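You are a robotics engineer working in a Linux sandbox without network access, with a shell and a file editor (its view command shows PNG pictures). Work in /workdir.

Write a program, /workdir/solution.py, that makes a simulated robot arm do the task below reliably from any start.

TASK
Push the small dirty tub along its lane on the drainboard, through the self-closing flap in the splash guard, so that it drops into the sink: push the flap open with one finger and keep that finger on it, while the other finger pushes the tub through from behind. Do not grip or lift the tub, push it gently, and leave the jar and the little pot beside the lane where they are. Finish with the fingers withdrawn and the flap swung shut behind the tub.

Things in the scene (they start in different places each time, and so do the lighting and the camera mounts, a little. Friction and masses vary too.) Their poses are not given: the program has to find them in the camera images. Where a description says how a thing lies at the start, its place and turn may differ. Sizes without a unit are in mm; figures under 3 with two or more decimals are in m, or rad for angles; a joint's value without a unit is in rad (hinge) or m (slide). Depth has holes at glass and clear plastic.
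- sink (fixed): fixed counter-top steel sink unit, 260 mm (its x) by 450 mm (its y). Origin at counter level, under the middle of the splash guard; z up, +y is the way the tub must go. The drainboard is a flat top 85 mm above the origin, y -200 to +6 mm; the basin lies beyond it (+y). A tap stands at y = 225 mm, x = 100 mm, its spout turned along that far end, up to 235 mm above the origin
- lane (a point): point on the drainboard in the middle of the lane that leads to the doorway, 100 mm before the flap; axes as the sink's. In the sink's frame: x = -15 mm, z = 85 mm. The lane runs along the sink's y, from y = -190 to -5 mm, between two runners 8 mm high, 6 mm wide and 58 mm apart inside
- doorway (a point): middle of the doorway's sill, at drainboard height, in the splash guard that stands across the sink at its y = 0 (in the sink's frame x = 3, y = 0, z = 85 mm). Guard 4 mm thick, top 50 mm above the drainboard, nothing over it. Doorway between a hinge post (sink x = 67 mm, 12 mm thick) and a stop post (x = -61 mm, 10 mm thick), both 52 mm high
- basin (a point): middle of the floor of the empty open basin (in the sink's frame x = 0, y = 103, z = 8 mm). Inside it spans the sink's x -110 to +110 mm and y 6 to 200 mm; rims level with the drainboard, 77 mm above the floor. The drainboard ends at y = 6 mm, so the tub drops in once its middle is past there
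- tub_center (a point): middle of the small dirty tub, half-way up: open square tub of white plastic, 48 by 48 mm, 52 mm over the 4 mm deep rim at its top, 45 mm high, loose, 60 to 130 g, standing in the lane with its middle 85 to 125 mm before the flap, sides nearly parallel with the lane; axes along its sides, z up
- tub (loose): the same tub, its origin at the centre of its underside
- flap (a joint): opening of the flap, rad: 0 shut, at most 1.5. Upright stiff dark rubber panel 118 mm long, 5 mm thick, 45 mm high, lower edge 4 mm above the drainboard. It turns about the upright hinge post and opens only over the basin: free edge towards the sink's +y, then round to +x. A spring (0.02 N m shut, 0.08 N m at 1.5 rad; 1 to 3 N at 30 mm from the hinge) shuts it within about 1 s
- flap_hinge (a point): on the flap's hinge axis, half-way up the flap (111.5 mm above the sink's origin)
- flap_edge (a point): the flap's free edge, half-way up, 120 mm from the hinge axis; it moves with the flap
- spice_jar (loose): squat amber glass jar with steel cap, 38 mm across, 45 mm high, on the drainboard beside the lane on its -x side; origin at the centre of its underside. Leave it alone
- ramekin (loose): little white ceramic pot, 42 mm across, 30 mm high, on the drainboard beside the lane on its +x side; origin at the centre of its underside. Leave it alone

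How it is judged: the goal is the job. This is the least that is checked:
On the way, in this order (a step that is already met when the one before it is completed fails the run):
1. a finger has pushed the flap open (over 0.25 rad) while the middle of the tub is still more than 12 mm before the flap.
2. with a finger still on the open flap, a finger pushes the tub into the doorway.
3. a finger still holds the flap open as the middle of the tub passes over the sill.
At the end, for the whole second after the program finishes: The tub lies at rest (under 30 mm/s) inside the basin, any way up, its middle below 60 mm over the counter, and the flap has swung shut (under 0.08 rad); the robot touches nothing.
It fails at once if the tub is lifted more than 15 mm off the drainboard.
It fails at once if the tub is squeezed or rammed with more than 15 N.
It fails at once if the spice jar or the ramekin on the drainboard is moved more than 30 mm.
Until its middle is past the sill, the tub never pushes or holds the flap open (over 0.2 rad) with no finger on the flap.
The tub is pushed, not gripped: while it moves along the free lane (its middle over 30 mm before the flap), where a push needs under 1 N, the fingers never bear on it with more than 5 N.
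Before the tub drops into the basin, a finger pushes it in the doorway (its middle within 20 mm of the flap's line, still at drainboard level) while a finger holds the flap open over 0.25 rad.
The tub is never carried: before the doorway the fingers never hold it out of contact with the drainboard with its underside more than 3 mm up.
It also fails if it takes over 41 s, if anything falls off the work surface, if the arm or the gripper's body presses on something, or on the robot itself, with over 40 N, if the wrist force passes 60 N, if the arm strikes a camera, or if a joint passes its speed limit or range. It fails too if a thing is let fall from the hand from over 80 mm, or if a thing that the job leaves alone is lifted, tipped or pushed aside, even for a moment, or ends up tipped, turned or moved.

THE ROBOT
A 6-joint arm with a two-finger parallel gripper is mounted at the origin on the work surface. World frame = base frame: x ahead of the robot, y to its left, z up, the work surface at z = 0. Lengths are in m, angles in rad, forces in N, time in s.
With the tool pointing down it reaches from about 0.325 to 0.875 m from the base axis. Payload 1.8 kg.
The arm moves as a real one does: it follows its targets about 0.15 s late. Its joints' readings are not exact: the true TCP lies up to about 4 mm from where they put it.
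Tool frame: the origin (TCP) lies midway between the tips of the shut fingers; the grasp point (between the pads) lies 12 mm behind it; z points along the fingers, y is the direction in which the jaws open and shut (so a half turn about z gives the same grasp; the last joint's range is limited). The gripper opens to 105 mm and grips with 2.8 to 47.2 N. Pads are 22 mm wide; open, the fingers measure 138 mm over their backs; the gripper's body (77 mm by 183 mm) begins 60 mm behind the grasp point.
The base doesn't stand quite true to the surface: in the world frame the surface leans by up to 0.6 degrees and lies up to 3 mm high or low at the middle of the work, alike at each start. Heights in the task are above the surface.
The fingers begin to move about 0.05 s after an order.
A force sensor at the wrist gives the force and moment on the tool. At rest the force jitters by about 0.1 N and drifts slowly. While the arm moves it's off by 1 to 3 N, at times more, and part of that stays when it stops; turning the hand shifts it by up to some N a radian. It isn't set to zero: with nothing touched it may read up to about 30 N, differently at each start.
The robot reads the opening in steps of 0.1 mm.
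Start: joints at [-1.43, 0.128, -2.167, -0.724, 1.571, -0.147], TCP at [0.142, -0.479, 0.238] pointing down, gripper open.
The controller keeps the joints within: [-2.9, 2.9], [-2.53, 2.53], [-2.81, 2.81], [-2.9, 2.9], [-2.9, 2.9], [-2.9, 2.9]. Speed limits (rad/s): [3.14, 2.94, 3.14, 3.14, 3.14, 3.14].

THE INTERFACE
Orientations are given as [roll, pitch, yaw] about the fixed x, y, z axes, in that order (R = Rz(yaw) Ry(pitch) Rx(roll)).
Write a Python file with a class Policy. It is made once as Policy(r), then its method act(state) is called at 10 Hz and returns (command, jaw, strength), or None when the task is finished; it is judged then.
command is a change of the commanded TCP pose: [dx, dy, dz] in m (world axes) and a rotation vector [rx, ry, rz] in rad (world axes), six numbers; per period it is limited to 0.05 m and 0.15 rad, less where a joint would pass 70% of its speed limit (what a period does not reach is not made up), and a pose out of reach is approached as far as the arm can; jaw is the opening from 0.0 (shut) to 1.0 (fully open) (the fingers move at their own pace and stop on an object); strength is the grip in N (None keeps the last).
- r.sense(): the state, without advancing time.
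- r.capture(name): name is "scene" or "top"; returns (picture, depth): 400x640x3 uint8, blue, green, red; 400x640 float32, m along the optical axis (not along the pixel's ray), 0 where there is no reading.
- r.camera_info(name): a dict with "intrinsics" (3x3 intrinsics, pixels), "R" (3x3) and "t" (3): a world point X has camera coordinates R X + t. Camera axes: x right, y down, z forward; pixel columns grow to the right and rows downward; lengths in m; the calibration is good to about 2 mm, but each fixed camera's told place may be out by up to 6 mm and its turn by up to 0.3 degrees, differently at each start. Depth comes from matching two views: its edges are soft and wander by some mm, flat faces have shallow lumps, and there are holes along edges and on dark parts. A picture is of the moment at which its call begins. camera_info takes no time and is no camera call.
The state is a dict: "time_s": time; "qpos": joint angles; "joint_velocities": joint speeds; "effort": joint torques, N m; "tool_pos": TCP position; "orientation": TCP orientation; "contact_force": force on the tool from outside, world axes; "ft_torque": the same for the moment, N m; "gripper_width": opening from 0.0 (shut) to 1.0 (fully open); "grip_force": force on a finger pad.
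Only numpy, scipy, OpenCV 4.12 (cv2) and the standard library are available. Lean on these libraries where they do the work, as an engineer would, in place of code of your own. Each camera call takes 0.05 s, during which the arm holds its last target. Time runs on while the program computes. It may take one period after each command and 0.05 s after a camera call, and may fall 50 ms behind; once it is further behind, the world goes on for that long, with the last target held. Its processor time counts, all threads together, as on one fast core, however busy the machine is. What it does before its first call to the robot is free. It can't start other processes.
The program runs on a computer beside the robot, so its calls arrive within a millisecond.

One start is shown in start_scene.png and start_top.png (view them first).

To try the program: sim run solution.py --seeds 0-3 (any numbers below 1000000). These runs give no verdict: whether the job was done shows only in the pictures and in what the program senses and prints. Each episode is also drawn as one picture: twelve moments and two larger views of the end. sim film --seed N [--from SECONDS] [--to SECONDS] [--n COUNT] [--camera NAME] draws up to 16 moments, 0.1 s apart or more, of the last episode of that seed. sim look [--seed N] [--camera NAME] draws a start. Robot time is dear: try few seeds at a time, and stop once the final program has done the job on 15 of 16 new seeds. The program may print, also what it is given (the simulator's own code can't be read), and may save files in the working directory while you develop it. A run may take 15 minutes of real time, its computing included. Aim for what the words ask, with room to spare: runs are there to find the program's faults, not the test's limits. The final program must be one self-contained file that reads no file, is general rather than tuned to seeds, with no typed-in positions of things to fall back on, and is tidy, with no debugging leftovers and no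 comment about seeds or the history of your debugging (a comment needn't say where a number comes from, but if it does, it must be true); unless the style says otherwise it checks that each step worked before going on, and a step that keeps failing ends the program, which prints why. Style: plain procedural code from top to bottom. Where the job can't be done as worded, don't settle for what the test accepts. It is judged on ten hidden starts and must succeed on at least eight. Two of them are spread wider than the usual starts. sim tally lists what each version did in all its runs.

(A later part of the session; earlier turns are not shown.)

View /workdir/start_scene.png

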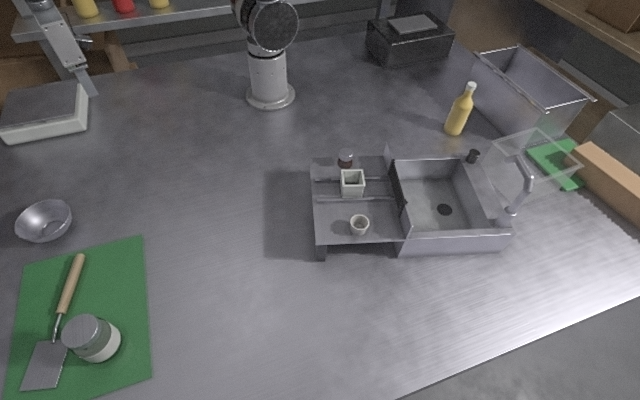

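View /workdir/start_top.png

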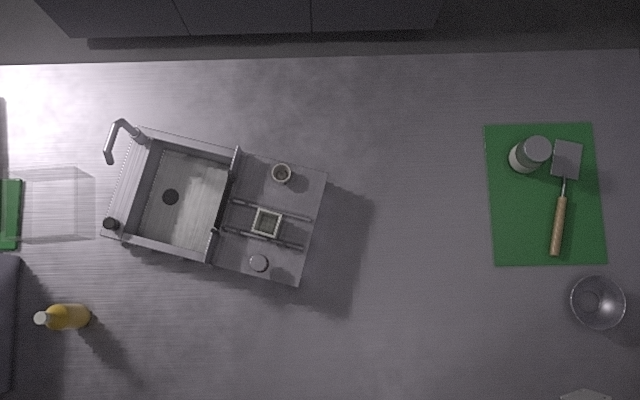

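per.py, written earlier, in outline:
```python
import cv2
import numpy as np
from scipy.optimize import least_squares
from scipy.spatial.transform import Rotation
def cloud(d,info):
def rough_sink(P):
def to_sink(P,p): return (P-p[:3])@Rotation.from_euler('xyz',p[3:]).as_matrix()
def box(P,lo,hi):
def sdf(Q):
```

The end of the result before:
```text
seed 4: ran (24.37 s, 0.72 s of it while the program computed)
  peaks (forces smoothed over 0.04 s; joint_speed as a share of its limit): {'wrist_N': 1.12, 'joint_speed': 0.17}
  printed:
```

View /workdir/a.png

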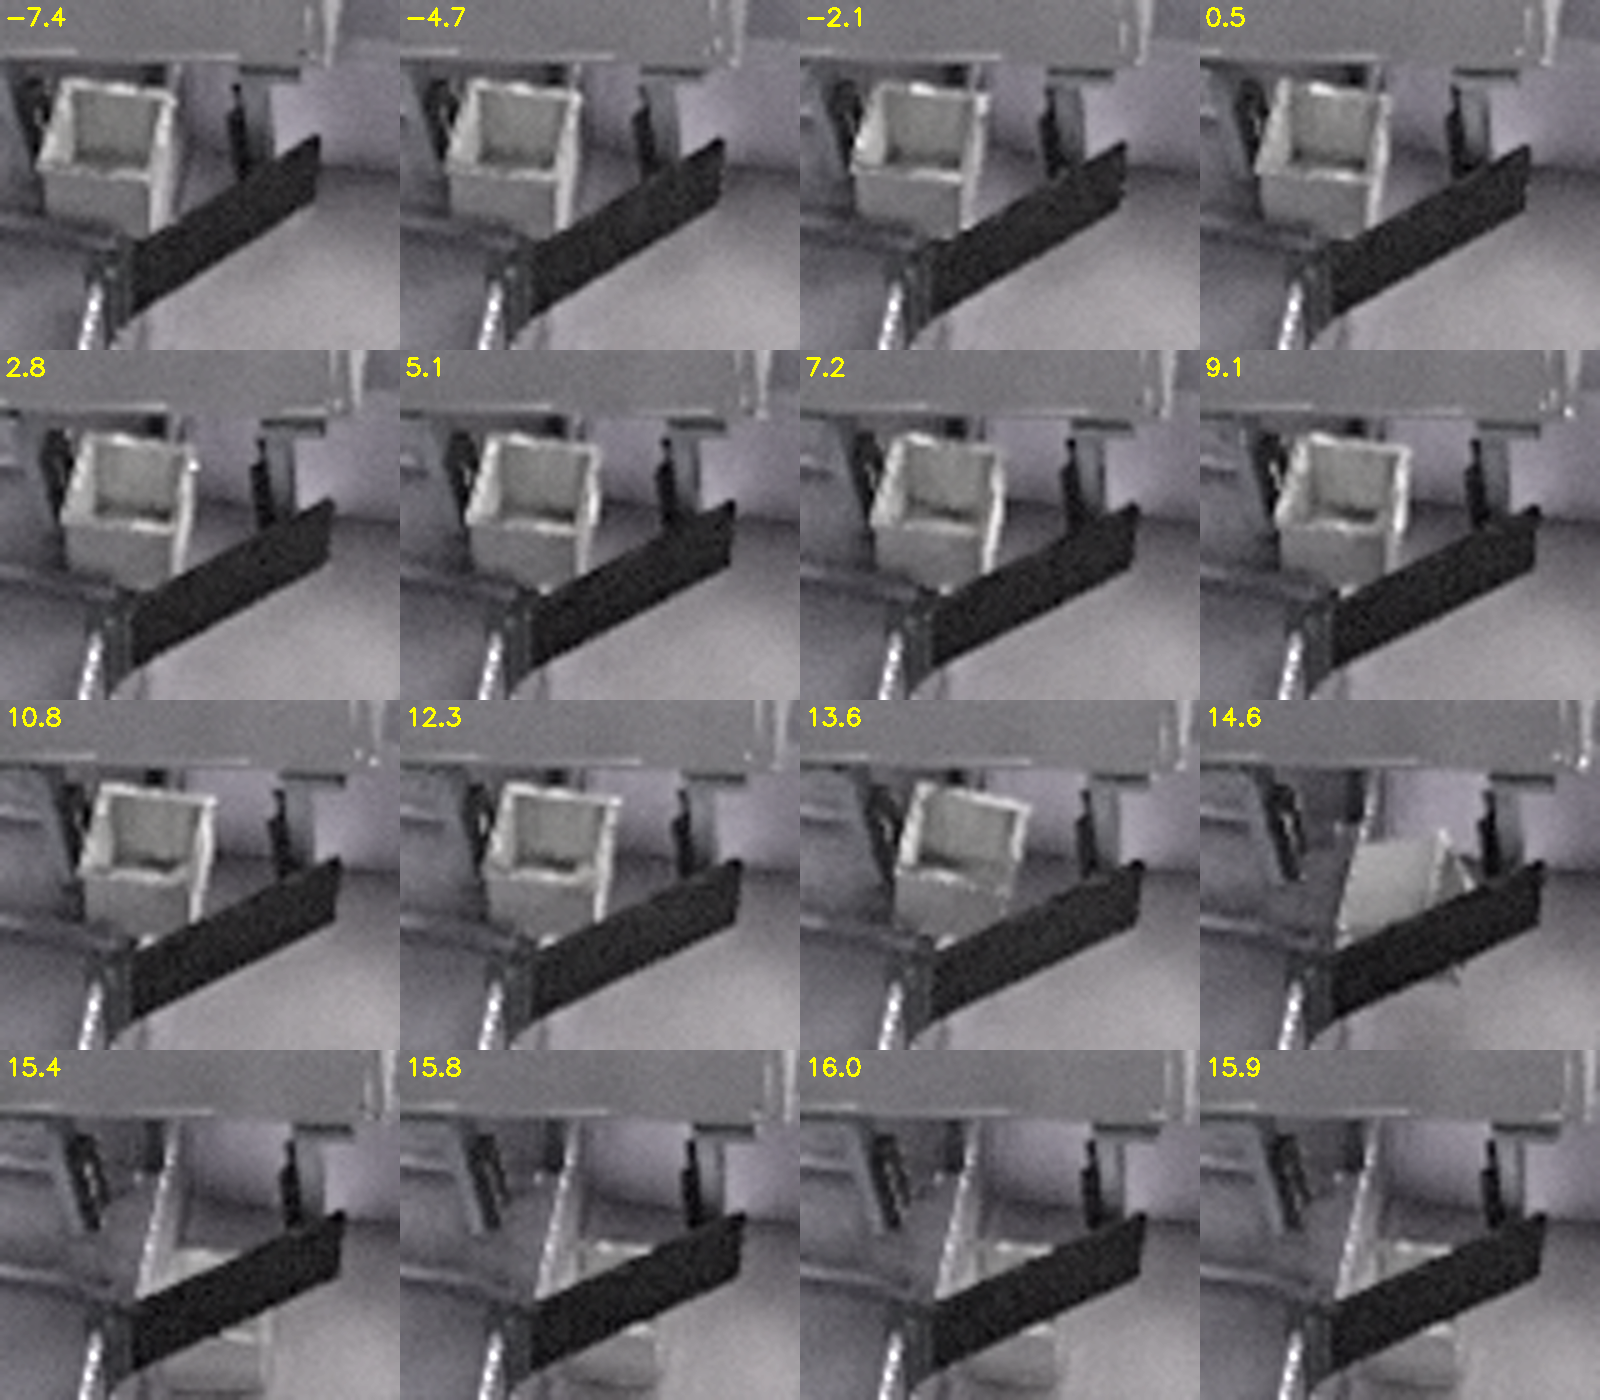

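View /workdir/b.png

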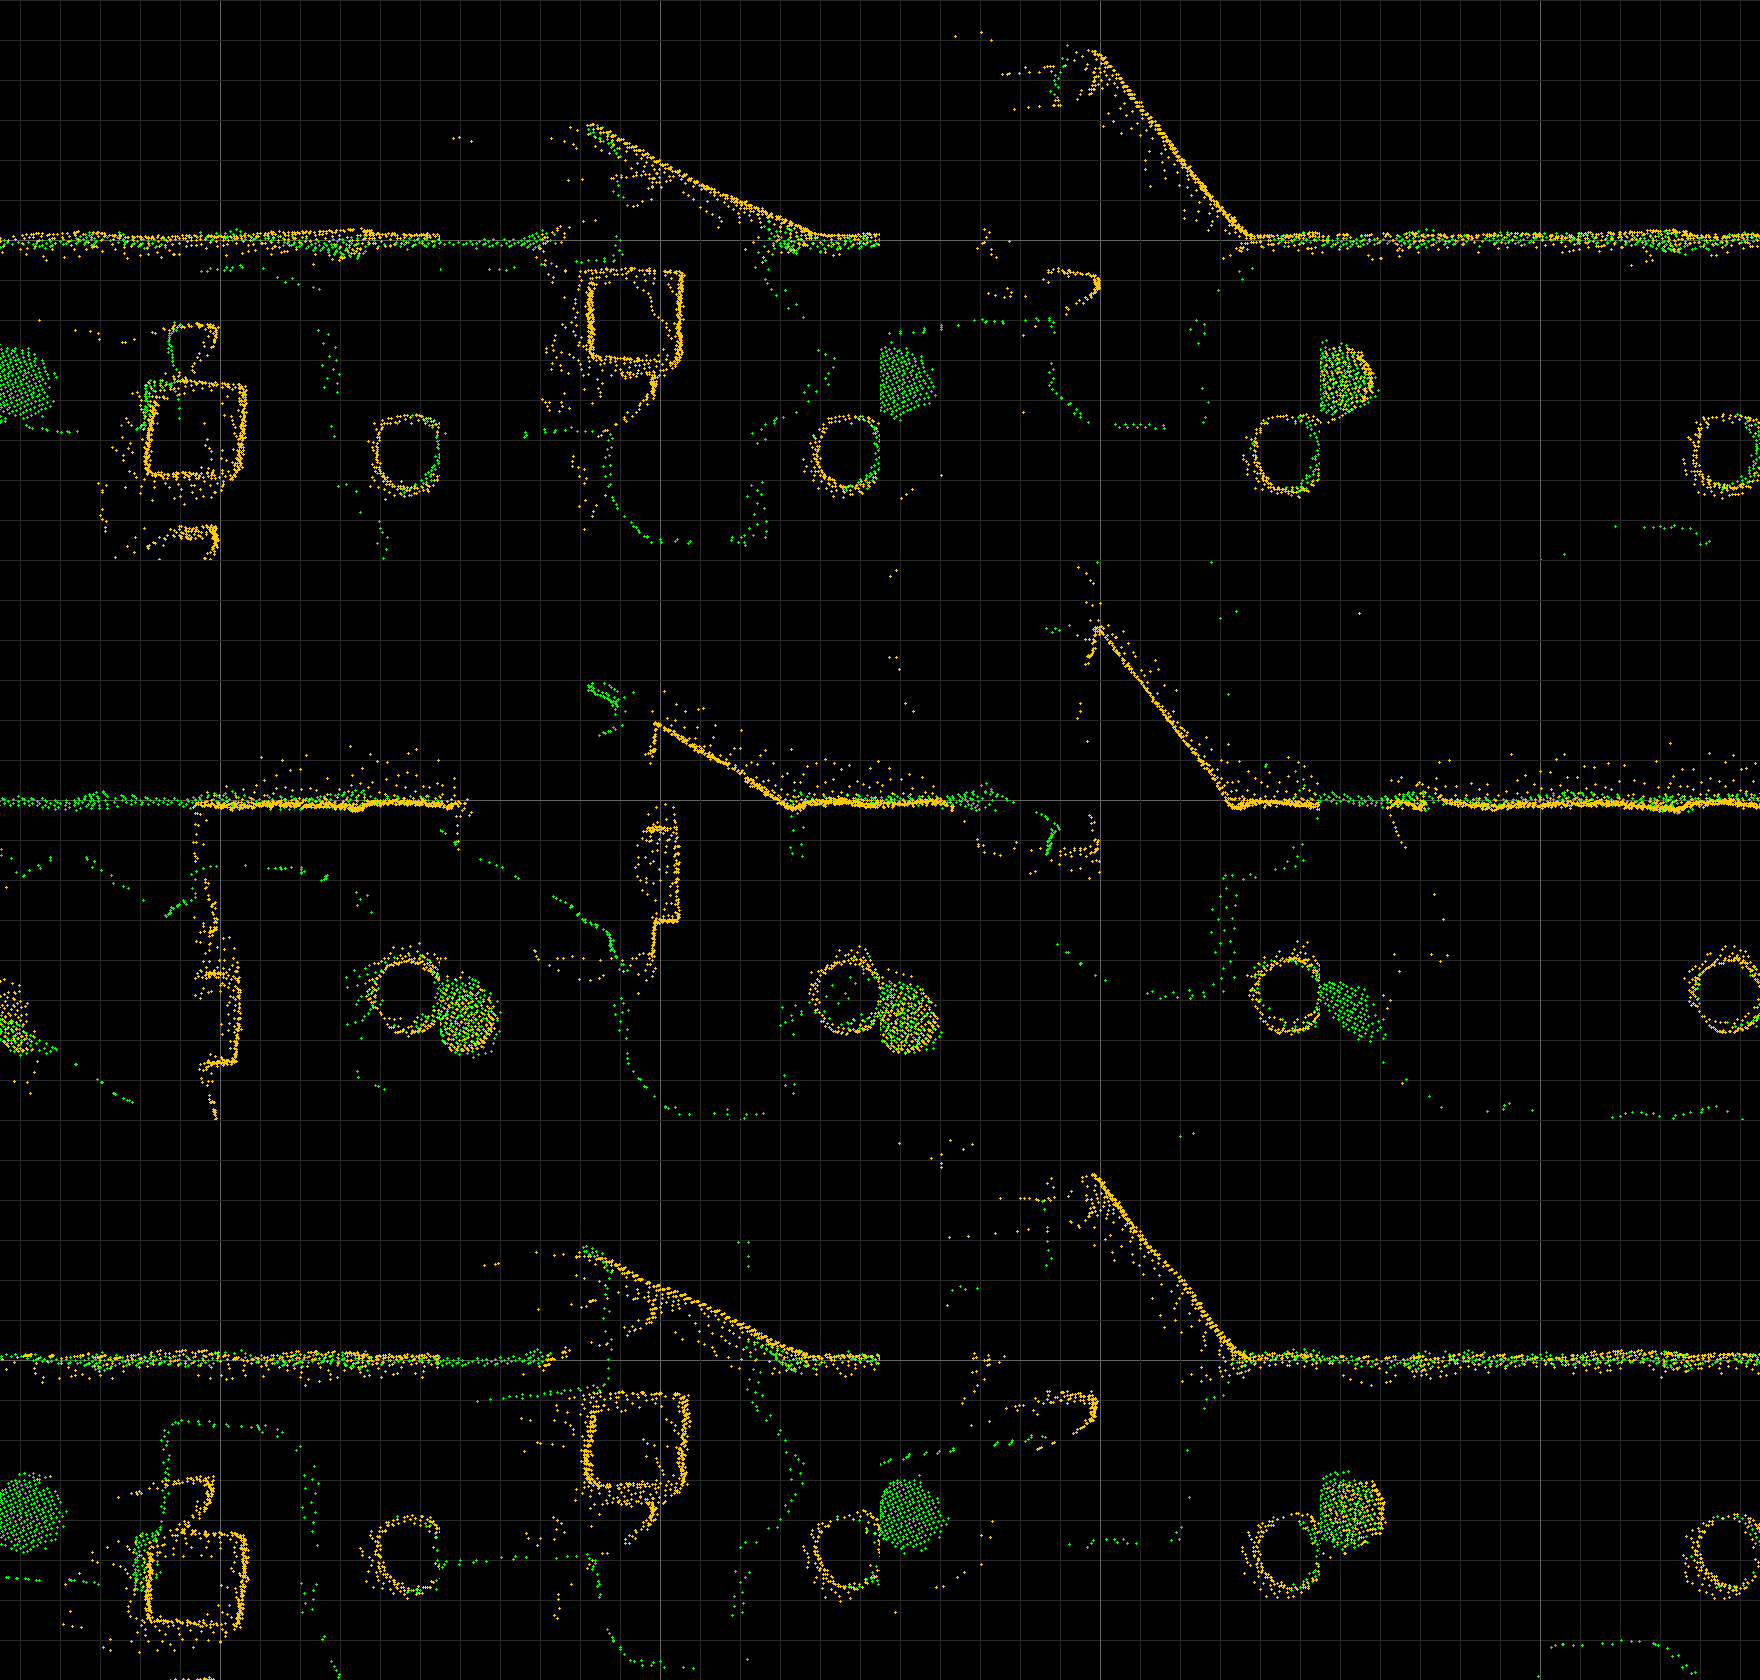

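```bash
cd /workdir; cat > solution.py <<'E'
"""Push the tub through the self-closing flap into the sink.

The open hand straddles the tub with its jaws along the lane and slides towards
the basin: the front finger opens the flap and holds it, the rear finger pushes
the tub. The hand then backs out, which lets the flap shut slowly.

Lengths are in m and, unless noted, in the sink's frame. A pose is
[x, y, z, roll, pitch, yaw] in the world. The job itself is in do_task().
"""
import cv2
import numpy as np
from scipy.optimize import least_squares
from scipy.spatial.transform import Rotation

# The sink and the tub. A box is (low corner, high corner).
BOARD_Z = 0.085
LANE_X = -0.015
HINGE_X = 0.067
TUB_HALF = 0.024
SINK_BOX = ((-0.130, -0.200, -1.0), (0.130, 0.250, BOARD_Z))
BASIN_BOX = ((-0.110, 0.006, 0.008), (0.110, 0.200, 1.0))
GUARD_BOX = ((-0.130, -0.002, 0.0), (0.130, 0.002, 0.135))

# The hand.
FULL_GAP = 0.105
LOWERING_GAP = 0.092
PUSHING_GAP = 0.084
FINGER_THICKNESS = 0.0165
JAW_STRENGTH = 10.0
LEAN = np.radians(8)            # tips forward, so the tub is pushed low, under its rim
SWING = np.radians(6)           # towards the hinge, away from the flap's free edge
PUSH_X = LANE_X + 0.002
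PUSH_Z = BOARD_Z + 0.022
TRAVEL_Z = BOARD_Z + 0.130
LEAD = PUSHING_GAP / 2 - TUB_HALF       # TCP ahead of the pushed tub's middle
PARK = (PUSH_X, -0.190, TRAVEL_Z)       # leaves the flap and the basin in view

# Where the pushes take the tub's middle.
FLAP_OPEN_Y = -0.040
DROP_YS = (0.018, 0.022, 0.026)

PERIOD = 0.1
SETTLE_PERIODS = 4
FORCE_LIMIT = 4.0
TRIES = 3
CAMERAS = ("top", "scene")


# ---------------------------------------------------------------- seeing

def capture_points(r, camera):
    """World points of a new depth picture."""
    depth = r.capture(camera)[1]
    info = r.camera_info(camera)
    v, u = np.nonzero(depth > 0)
    rays = np.c_[u, v, np.ones(len(u))] @ np.linalg.inv(info["intrinsics"]).T
    return (rays * depth[v, u, None] - info["t"]) @ info["R"]


def to_frame(points, pose):
    return (points - pose[:3]) @ Rotation.from_euler("xyz", pose[3:]).as_matrix()


def look(r, views, cameras):
    """New points in the sink's frame, placed by each camera's own sink pose."""
    return np.vstack([to_frame(capture_points(r, c), views[c]) for c in cameras])


def in_box(points, low, high):
    return np.all((points > low) & (points < high), axis=-1)


def box_distance(points, low, high):
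    over = np.maximum(low - points, points - high)
    return np.linalg.norm(np.maximum(over, 0), axis=1) + np.minimum(over.max(axis=1), 0)


def sink_distance(points):
    """Signed distance to the surface of the sink with its flap shut."""
    body = np.maximum(box_distance(points, *SINK_BOX), -box_distance(points, *BASIN_BOX))
    return np.minimum(body, box_distance(points, *GUARD_BOX))


def match_sink(points):
    """Match the sink's top to a map of what is at its height: (score 0..1, pose)."""
    cell, size, corner = 0.005, 240, np.array([0.0, -0.6])
    level = points[np.abs(points[:, 2] - BOARD_Z) < 0.022, :2] - corner
    counts = np.histogram2d(level[:, 1], level[:, 0], size, [[0, size * cell]] * 2)[0]
    occupied = (counts > 0).astype(np.float32)
    y, x = np.mgrid[-62:63, -62:63] * cell
    grid = np.dstack([x, y, np.full_like(x, BOARD_Z / 2)])
    best_score, best_pose = 0.0, None
    for yaw in np.radians(np.arange(-180, 180, 3)):
        local = to_frame(grid, np.array([0, 0, 0, 0, 0, yaw]))
        top = in_box(local, *SINK_BOX) & ~in_box(local, *BASIN_BOX)
        near = in_box(local, np.subtract(SINK_BOX[0], 0.02), np.add(SINK_BOX[1], 0.02))
        template = ((2.0 * top - near) / top.sum()).astype(np.float32)
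        scores = cv2.filter2D(occupied, -1, template, borderType=cv2.BORDER_CONSTANT)
        _, score, _, place = cv2.minMaxLoc(scores)
        if score > best_score:
            best_score = score
            best_pose = np.r_[corner + (np.array(place) + 0.5) * cell, 0, 0, 0, yaw]
    return best_score, best_pose


def fit_sink(points, pose):
    """Refine a sink pose against one camera's world points."""
    for gate in (0.015, 0.007):
        local = to_frame(points, pose)
        near = (in_box(local, (-0.15, -0.225, 0.070), (0.15, 0.0, 0.15))
                | in_box(local, (-0.15, 0.0, 0.025), (0.15, 0.275, 0.15)))
        used = points[near][np.abs(sink_distance(local[near])) < gate]
        if len(used) < 1000:
            return None
        used = used[::max(1, len(used) // 5000)]
        pose = least_squares(lambda p: sink_distance(to_frame(used, p)), pose,
                             loss="soft_l1", f_scale=0.002, max_nfev=15).x
    return pose


def find_sink(r):
    """The sink's pose as each camera sees it, or None unless the two agree."""
    points = {c: capture_points(r, c) for c in CAMERAS}
    score, rough = match_sink(points["top"])
    if score < 0.55:
        return None
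    views = {c: fit_sink(points[c], rough) for c in CAMERAS}
    if any(pose is None for pose in views.values()):
        return None
    difference = np.abs(views["top"] - views["scene"])
    return views if difference[:3].max() < 0.025 and difference[3:].max() < 0.05 else None


def tub_y_in_lane(points):
    """The y of the tub's middle, or None if nothing of its size is in the lane."""
    rim = points[in_box(points, (LANE_X - 0.03, -0.19, 0.115), (LANE_X + 0.03, -0.02, 0.14)), 1]
    if len(rim) < 60:
        return None
    rim = rim[np.abs(rim - np.sort(rim)[len(rim) // 2]) < 0.045]
    back, front = np.percentile(rim, [3, 97])
    return (back + front) / 2 if 0.038 < front - back < 0.065 else None


def flap_angle(points):
    """The flap's opening in rad, or NaN if it is not seen."""
    panel = points[in_box(points, (-0.05, -0.006, 0.105), (HINGE_X, 0.12, 0.138))]
    along, out = HINGE_X - panel[:, 0], panel[:, 1]
    radius = np.hypot(along, out)
    angles = np.arctan2(out, along)[(radius > 0.025) & (radius < 0.115)]
    return np.median(angles) if len(angles) >= 15 else np.nan


def tub_between_fingers(points, tcp_y):
    gap = (LANE_X - 0.03, tcp_y - 0.028, 0.10), (LANE_X + 0.03, tcp_y + 0.012, 0.14)
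    return in_box(points, *gap).sum() > 50


def tub_in_basin(points):
    return in_box(points, (-0.095, 0.020, 0.030), (0.095, 0.185, 0.075)).sum() > 100


# ---------------------------------------------------------------- moving

def move(r, sink, place, speed, gap, swing=0.0, guarded=False):
    """Ease the TCP along a line to a place, at a mean speed, and let it settle.

    A guarded move stops when it meets resistance. Returns whether it arrived.
    """
    start = r.sense()
    axes = Rotation.from_euler("xyz", sink[3:])
    goal = axes.apply(place) + sink[:3]
    attitude = axes * Rotation.from_euler("xyz", [np.pi + LEAN, 0, -swing])
    shift = goal - start["tool_pos"]
    turn = (attitude * Rotation.from_euler("xyz", start["orientation"]).inv()).as_rotvec()
    duration = max(np.linalg.norm(shift) / speed, np.linalg.norm(turn) / 0.7, 0.4)
    phases = np.linspace(0, np.pi, int(np.ceil(duration / PERIOD)) + 1)
    jaw = gap / FULL_GAP
    target = np.array(start["tool_pos"])
    blocked = False
    for share in np.diff(-np.cos(phases) / 2):
        yield np.r_[shift, turn] * share, jaw, JAW_STRENGTH
        target += shift * share
        state = r.sense()
        force = np.linalg.norm(state["contact_force"] - start["contact_force"])
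        blocked = guarded and force > FORCE_LIMIT
        if blocked:
            relief = state["tool_pos"] - target - 0.003 * shift / np.linalg.norm(shift)
            yield np.r_[relief, 0, 0, 0], jaw, JAW_STRENGTH
            print(f"Met {force:.1f} N of resistance and backed off.")
            break
    for _ in range(SETTLE_PERIODS):
        yield np.zeros(6), jaw, JAW_STRENGTH
    return not blocked and np.linalg.norm(r.sense()["tool_pos"] - goal) < 0.005


def lift(r, sink):
    """Raise the hand straight up from wherever it is."""
    state = r.sense()
    x, y, _ = to_frame(state["tool_pos"], sink)
    yield from move(r, sink, (x, y, TRAVEL_Z), 0.10, state["gripper_width"] * FULL_GAP)


def give_up(r, sink, reason):
    print("Stopped:", reason)
    yield from lift(r, sink)


# ---------------------------------------------------------------- the job

def do_task(r):
    """Yields one command per period."""
    # 1. Find the sink and the tub.
    for _ in range(TRIES):
        views = find_sink(r)
        if views is not None:
            break
    else:
        print("Stopped: the cameras do not both show the sink in the same place.")
        return
    sink = np.mean(list(views.values()), axis=0)

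    for _ in range(TRIES):
        tub_y = tub_y_in_lane(look(r, views, ["top"]))
        if tub_y is not None:
            break
    else:
        print("Stopped: no tub is seen in the lane.")
        return
    print(f"The tub stands {-tub_y * 1000:.0f} mm before the flap.")

    # 2. Lower one finger behind the tub and the other between tub and flap.
    for _ in range(TRIES):
        y = min(tub_y + 0.002, -0.012 - FINGER_THICKNESS - LOWERING_GAP / 2)
        above = yield from move(r, sink, (PUSH_X, y, TRAVEL_Z), 0.25, LOWERING_GAP)
        if above and (yield from move(r, sink, (PUSH_X, y, PUSH_Z), 0.045, LOWERING_GAP,
                                      guarded=True)):
            break
        yield from lift(r, sink)
        seen_y = tub_y_in_lane(look(r, views, ["scene"]))
        if seen_y is not None:
            tub_y = seen_y
    else:
        print("Stopped: the fingers cannot be lowered around the tub.")
        return

    # 3. Slide along the lane until the front finger has opened the flap.
    for _ in range(TRIES):
        arrived = yield from move(r, sink, (PUSH_X, FLAP_OPEN_Y + LEAD, PUSH_Z), 0.02,
                                  PUSHING_GAP, guarded=True)
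        angle = flap_angle(look(r, views, CAMERAS))
        if arrived and angle > 0.25:
            break
    else:
        yield from give_up(r, sink, "the flap is not seen to open." if arrived
                           else "the push along the lane is blocked.")
        return
    print(f"The front finger holds the flap open by {angle:.2f} rad.")

    # 4. Push the tub over the sill, swinging the hand about the rear finger.
    x = PUSH_X + PUSHING_GAP / 2 * np.sin(SWING)
    for drop_y in DROP_YS:
        arrived = yield from move(r, sink, (x, drop_y + LEAD, PUSH_Z), 0.018, PUSHING_GAP,
                                  SWING, guarded=True)
        points = look(r, views, ["scene"])
        if arrived and not tub_between_fingers(points, drop_y + LEAD):
            break
    else:
        yield from give_up(r, sink, "the tub is stuck in the doorway.")
        return
    print(f"The doorway is clear, with the flap held open by {flap_angle(points):.2f} rad.")

    # 5. Back out, the flap following the front finger, and withdraw.
    for _ in range(TRIES):
        if (yield from move(r, sink, (PUSH_X, -0.078, PUSH_Z), 0.04, PUSHING_GAP, guarded=True)):
            break
    else:
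        yield from give_up(r, sink, "the hand cannot back out of the doorway.")
        return
    yield from lift(r, sink)
    yield from move(r, sink, PARK, 0.12, PUSHING_GAP)

    # 6. Check the result.
    for _ in range(TRIES):
        points = look(r, views, CAMERAS)
        dropped, angle = tub_in_basin(points), flap_angle(points)
        if dropped and angle < 0.08:
            print(f"Done: the tub is in the basin and the flap is shut ({angle:.2f} rad).")
            return
        yield from move(r, sink, PARK, 0.12, PUSHING_GAP)
    print("Stopped:", "the flap is not seen shut." if dropped
          else "the tub is not seen in the basin.")


class Policy:
    def __init__(self, r):
        self.commands = do_task(r)

    def act(self, state):
        return next(self.commands, None)
E
cat > tail.txt <<'E'

import pickle
class Rec:
    def __init__(s,r): s.r=r; s.log=[]; s.sense=r.sense; s.camera_info=r.camera_info
    def capture(s,n):
        o=s.r.capture(n); s.log.append((n,s.r.sense(),o)); return o
_fs=find_sink; V={}
def find_sink(r):
    v=_fs(r); V.update(v); print(np.round(v['top'],3),np.round((v['top']-v['scene'])*1e3)); return v
class Policy:
    def __init__(s,r): s.r=Rec(r); s.g=do_task(s.r)
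    def act(s,st):
        c=next(s.g,None)
        if c is None: pickle.dump((V,{n:s.r.camera_info(n) for n in CAMERAS},s.r.log),open('/workdir/data/r%+04d.pkl'%(V['top'][5]*1000),'wb'))
        return c
E
cat solution.py tail.txt > dbg.py; sim run dbg.py --seeds 5-8
cat > t5.py <<'E'
from solution import *
from per import cloud
import pickle,glob
rows=[]
for f in sorted(glob.glob('data/r*.pkl')):
    V,I,L=pickle.load(open(f,'rb'));sink=(V['top']+V['scene'])/2;o=[];print(f)
    for k,(n,st,(im,de)) in enumerate(L):
        P=to_frame(cloud(de,I[n]),V[n]);y=to_frame(st['tool_pos'],sink)[1]
        print('  ',n,round(y,3),'gap',in_box(P,(LANE_X - 0.03, y - 0.028, 0.10), (LANE_X + 0.03, y + 0.012, 0.14)).sum(),'basin',in_box(P, (-0.095, 0.020, 0.030), (0.095, 0.185, 0.075)).sum(),'flap %.2f'%flap_angle(P),tub_y_in_lane(P))
        if k==0 or k==len(L)-2 or (n=='scene' and k>1):
            c=I[n]['intrinsics']@(I[n]['R']@(V[n][:3]+[0,0,.11])+I[n]['t']);u,v=(c[:2]/c[2]).astype(int);h=50 if n=='scene' else 100
            o.append(cv2.normalize(cv2.resize(im[v-h:v+h,u-h:u+h],(380,380),interpolation=cv2.INTER_CUBIC),None,0,300,cv2.NORM_MINMAX))
    rows.append(np.hstack(o[:3]+o[-2:]))
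cv2.imwrite('a.png',np.vstack(rows))
E
python3 t5.py
```

View /workdir/a.png

```text
seed 5: ran (23.18 s, 0.98 s of it while the program computed)
  peaks (forces smoothed over 0.04 s; joint_speed as a share of its limit): {'wrist_N': 1.09, 'joint_speed': 0.28}
  printed:
    [ 0.581  0.12  -0.007 -0.002  0.007 -0.239] [ 3.  1. -4.  5.  4. -7.]
    The tub stands 110 mm before the flap.
    The front finger holds the flap open by 0.39 rad.
    The doorway is clear, with the flap held open by 1.05 rad.
    Done: the tub is in the basin and the flap is shut (-0.03 rad).
seed 6: ran (22.41 s, 0.91 s of it while the program computed)
  peaks (forces smoothed over 0.04 s; joint_speed as a share of its limit): {'wrist_N': 1.19, 'joint_speed': 0.24}
  printed:
    [ 0.631 -0.087 -0.004 -0.006  0.001 -0.138] [-0.  2. -6. -3. -2. -1.]
    The tub stands 103 mm before the flap.
    The front finger holds the flap open by 0.41 rad.
    The doorway is clear, with the flap held open by 1.02 rad.
    Done: the tub is in the basin and the flap is shut (-0.01 rad).
seed 7: ran (22.32 s, 0.92 s of it while the program computed)
  peaks (forces smoothed over 0.04 s; joint_speed as a share of its limit): {'wrist_N': 0.93, 'joint_speed': 0.29}
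  printed:
    [ 0.576  0.154 -0.004 -0.001 -0.001 -0.301] [ 2. -1. -5.  2. -7. 10.]
    The tub stands 89 mm before the flap.
    The front finger holds the flap open by 0.42 rad.
    The doorway is clear, with the flap held open by 1.04 rad.
    Done: the tub is in the basin and the flap is shut (-0.02 rad).
seed 8: ran (2.41 s, 0.86 s of it while the program computed)
  peaks (forces smoothed over 0.04 s; joint_speed as a share of its limit): {'wrist_N': 0.01, 'joint_speed': 0.0}
  printed:
    [ 0.488  0.145  0.002 -0.002  0.002  0.314] [-7.  0.  7.  3.  2.  4.]
    Stopped: no tub is seen in the lane.
seed 5 drawn, picture: /workdir/pics/film_15_5.png
seed 6 drawn, picture: /workdir/pics/film_15_6.png
seed 7 drawn, picture: /workdir/pics/film_15_7.png
4 run
data/r+313.pkl
   top -0.487 gap 0 basin 1 flap -0.02 None
   scene -0.487 gap 0 basin 26 flap -0.03 None
   top -0.487 gap 0 basin 0 flap -0.01 None
   top -0.487 gap 0 basin 6 flap 0.01 None
   top -0.487 gap 0 basin 1 flap 0.01 None
data/r-138.pkl
   top -0.455 gap 0 basin 0 flap -0.01 -0.10256216069611629
   scene -0.455 gap 0 basin 32 flap -0.01 -0.0993943026052641
   top -0.455 gap 0 basin 0 flap -0.01 -0.10300729703748959
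   top -0.022 gap 10 basin 71 flap 0.40 None
   scene -0.022 gap 291 basin 52 flap 0.42 -0.05328462923459165
   scene 0.036 gap 0 basin 261 flap 1.02 None
   top -0.189 gap 8 basin 449 flap 0.00 None
   scene -0.189 gap 0 basin 496 flap -0.02 None
data/r-239.pkl
   top -0.685 gap 0 basin 35 flap -0.02 -0.10972550922120014
   scene -0.685 gap 0 basin 49 flap -0.04 -0.1085489900804556
   top -0.685 gap 0 basin 22 flap -0.01 -0.11047755410680707
   top -0.022 gap 0 basin 91 flap 0.42 None
   scene -0.022 gap 269 basin 82 flap 0.33 None
   scene 0.036 gap 0 basin 218 flap 1.05 None
   top -0.189 gap 0 basin 463 flap -0.01 None
   scene -0.189 gap 0 basin 332 flap -0.03 None
data/r-300.pkl
   top -0.735 gap 0 basin 55 flap -0.02 -0.08871240946411404
   scene -0.735 gap 0 basin 25 flap -0.01 -0.08776897012943463
   top -0.735 gap 0 basin 24 flap -0.02 -0.08925621315621052
   top -0.022 gap 0 basin 80 flap 0.44 None
   scene -0.022 gap 301 basin 68 flap 0.39 -0.05304279472253765
   scene 0.036 gap 0 basin 276 flap 1.04 None
   top -0.19 gap 0 basin 485 flap -0.02 None
   scene -0.19 gap 0 basin 314 flap -0.01 None
Traceback (most recent call last):
  File "/workdir/t5.py", line 14, in <module>
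    cv2.imwrite('a.png',np.vstack(rows))
                        ~~~~~~~~~^^^^^^
ValueError: all the input array dimensions except for the concatenation axis must match exactly, but along dimension 1, the array at index 0 has size 1520 and the array at index 1 has size 1900
```

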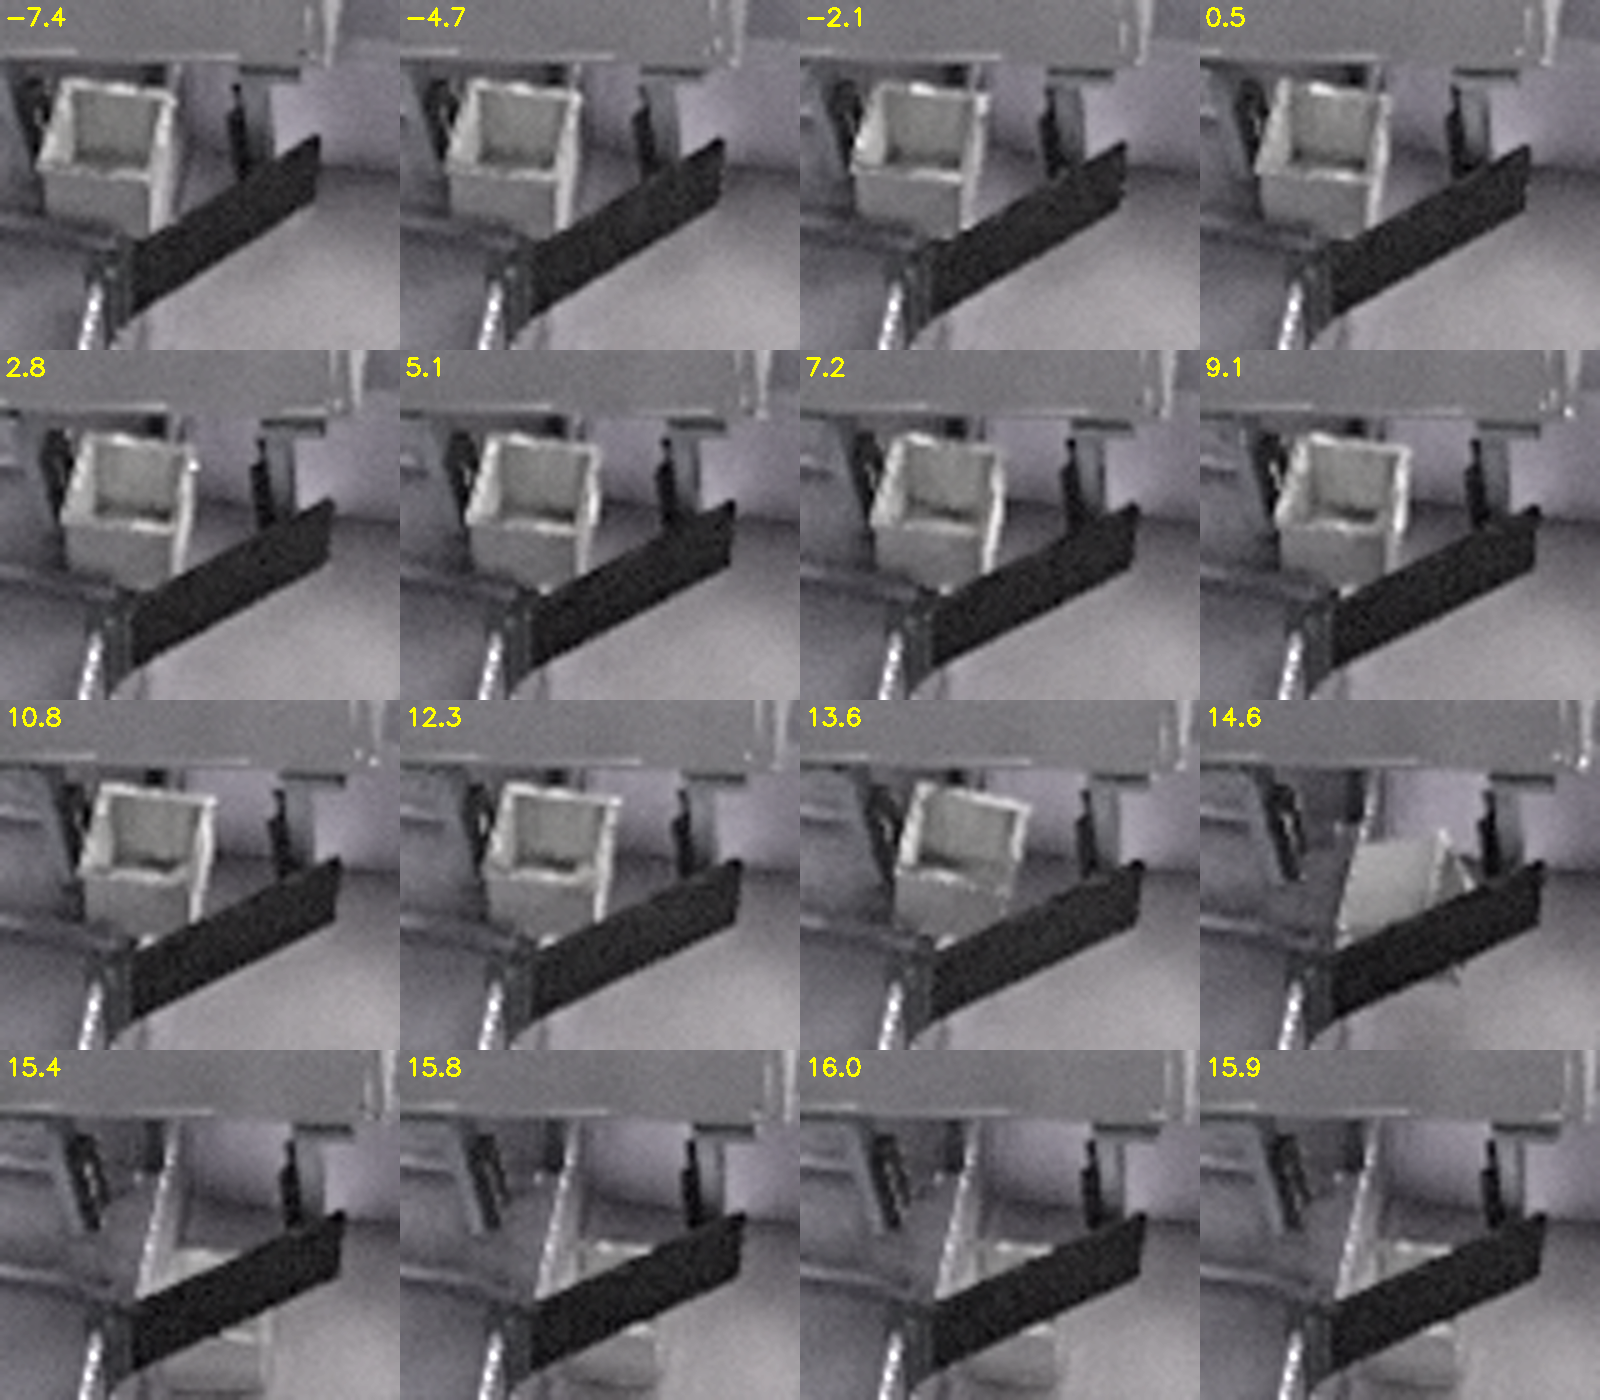

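```bash
cd /workdir; sed -i 's/np.hstack(o\[:3\]+o\[-2:\])/np.hstack((o*3)[:3]+o[-2:])/' t5.py; python3 t5.py >/dev/null; python3 - <<'E'
from solution import *
from per import cloud
import pickle
V,I,L=pickle.load(open('data/r+313.pkl','rb'))
for n,st,(im,de) in L[:3]:
    P=to_frame(cloud(de,I[n]),V[n]);rim=P[in_box(P,(LANE_X - 0.03, -0.19, 0.115), (LANE_X + 0.03, -0.02, 0.14))]
    print(n,len(rim),np.histogram(rim[:,1],np.arange(-.19,-.02,.005))[0])
E
```

View /workdir/a.png

```text
top 0 [0 0 0 0 0 0 0 0 0 0 0 0 0 0 0 0 0 0 0 0 0 0 0 0 0 0 0 0 0 0 0 0 0]
scene 0 [0 0 0 0 0 0 0 0 0 0 0 0 0 0 0 0 0 0 0 0 0 0 0 0 0 0 0 0 0 0 0 0 0]
top 0 [0 0 0 0 0 0 0 0 0 0 0 0 0 0 0 0 0 0 0 0 0 0 0 0 0 0 0 0 0 0 0 0 0]
```

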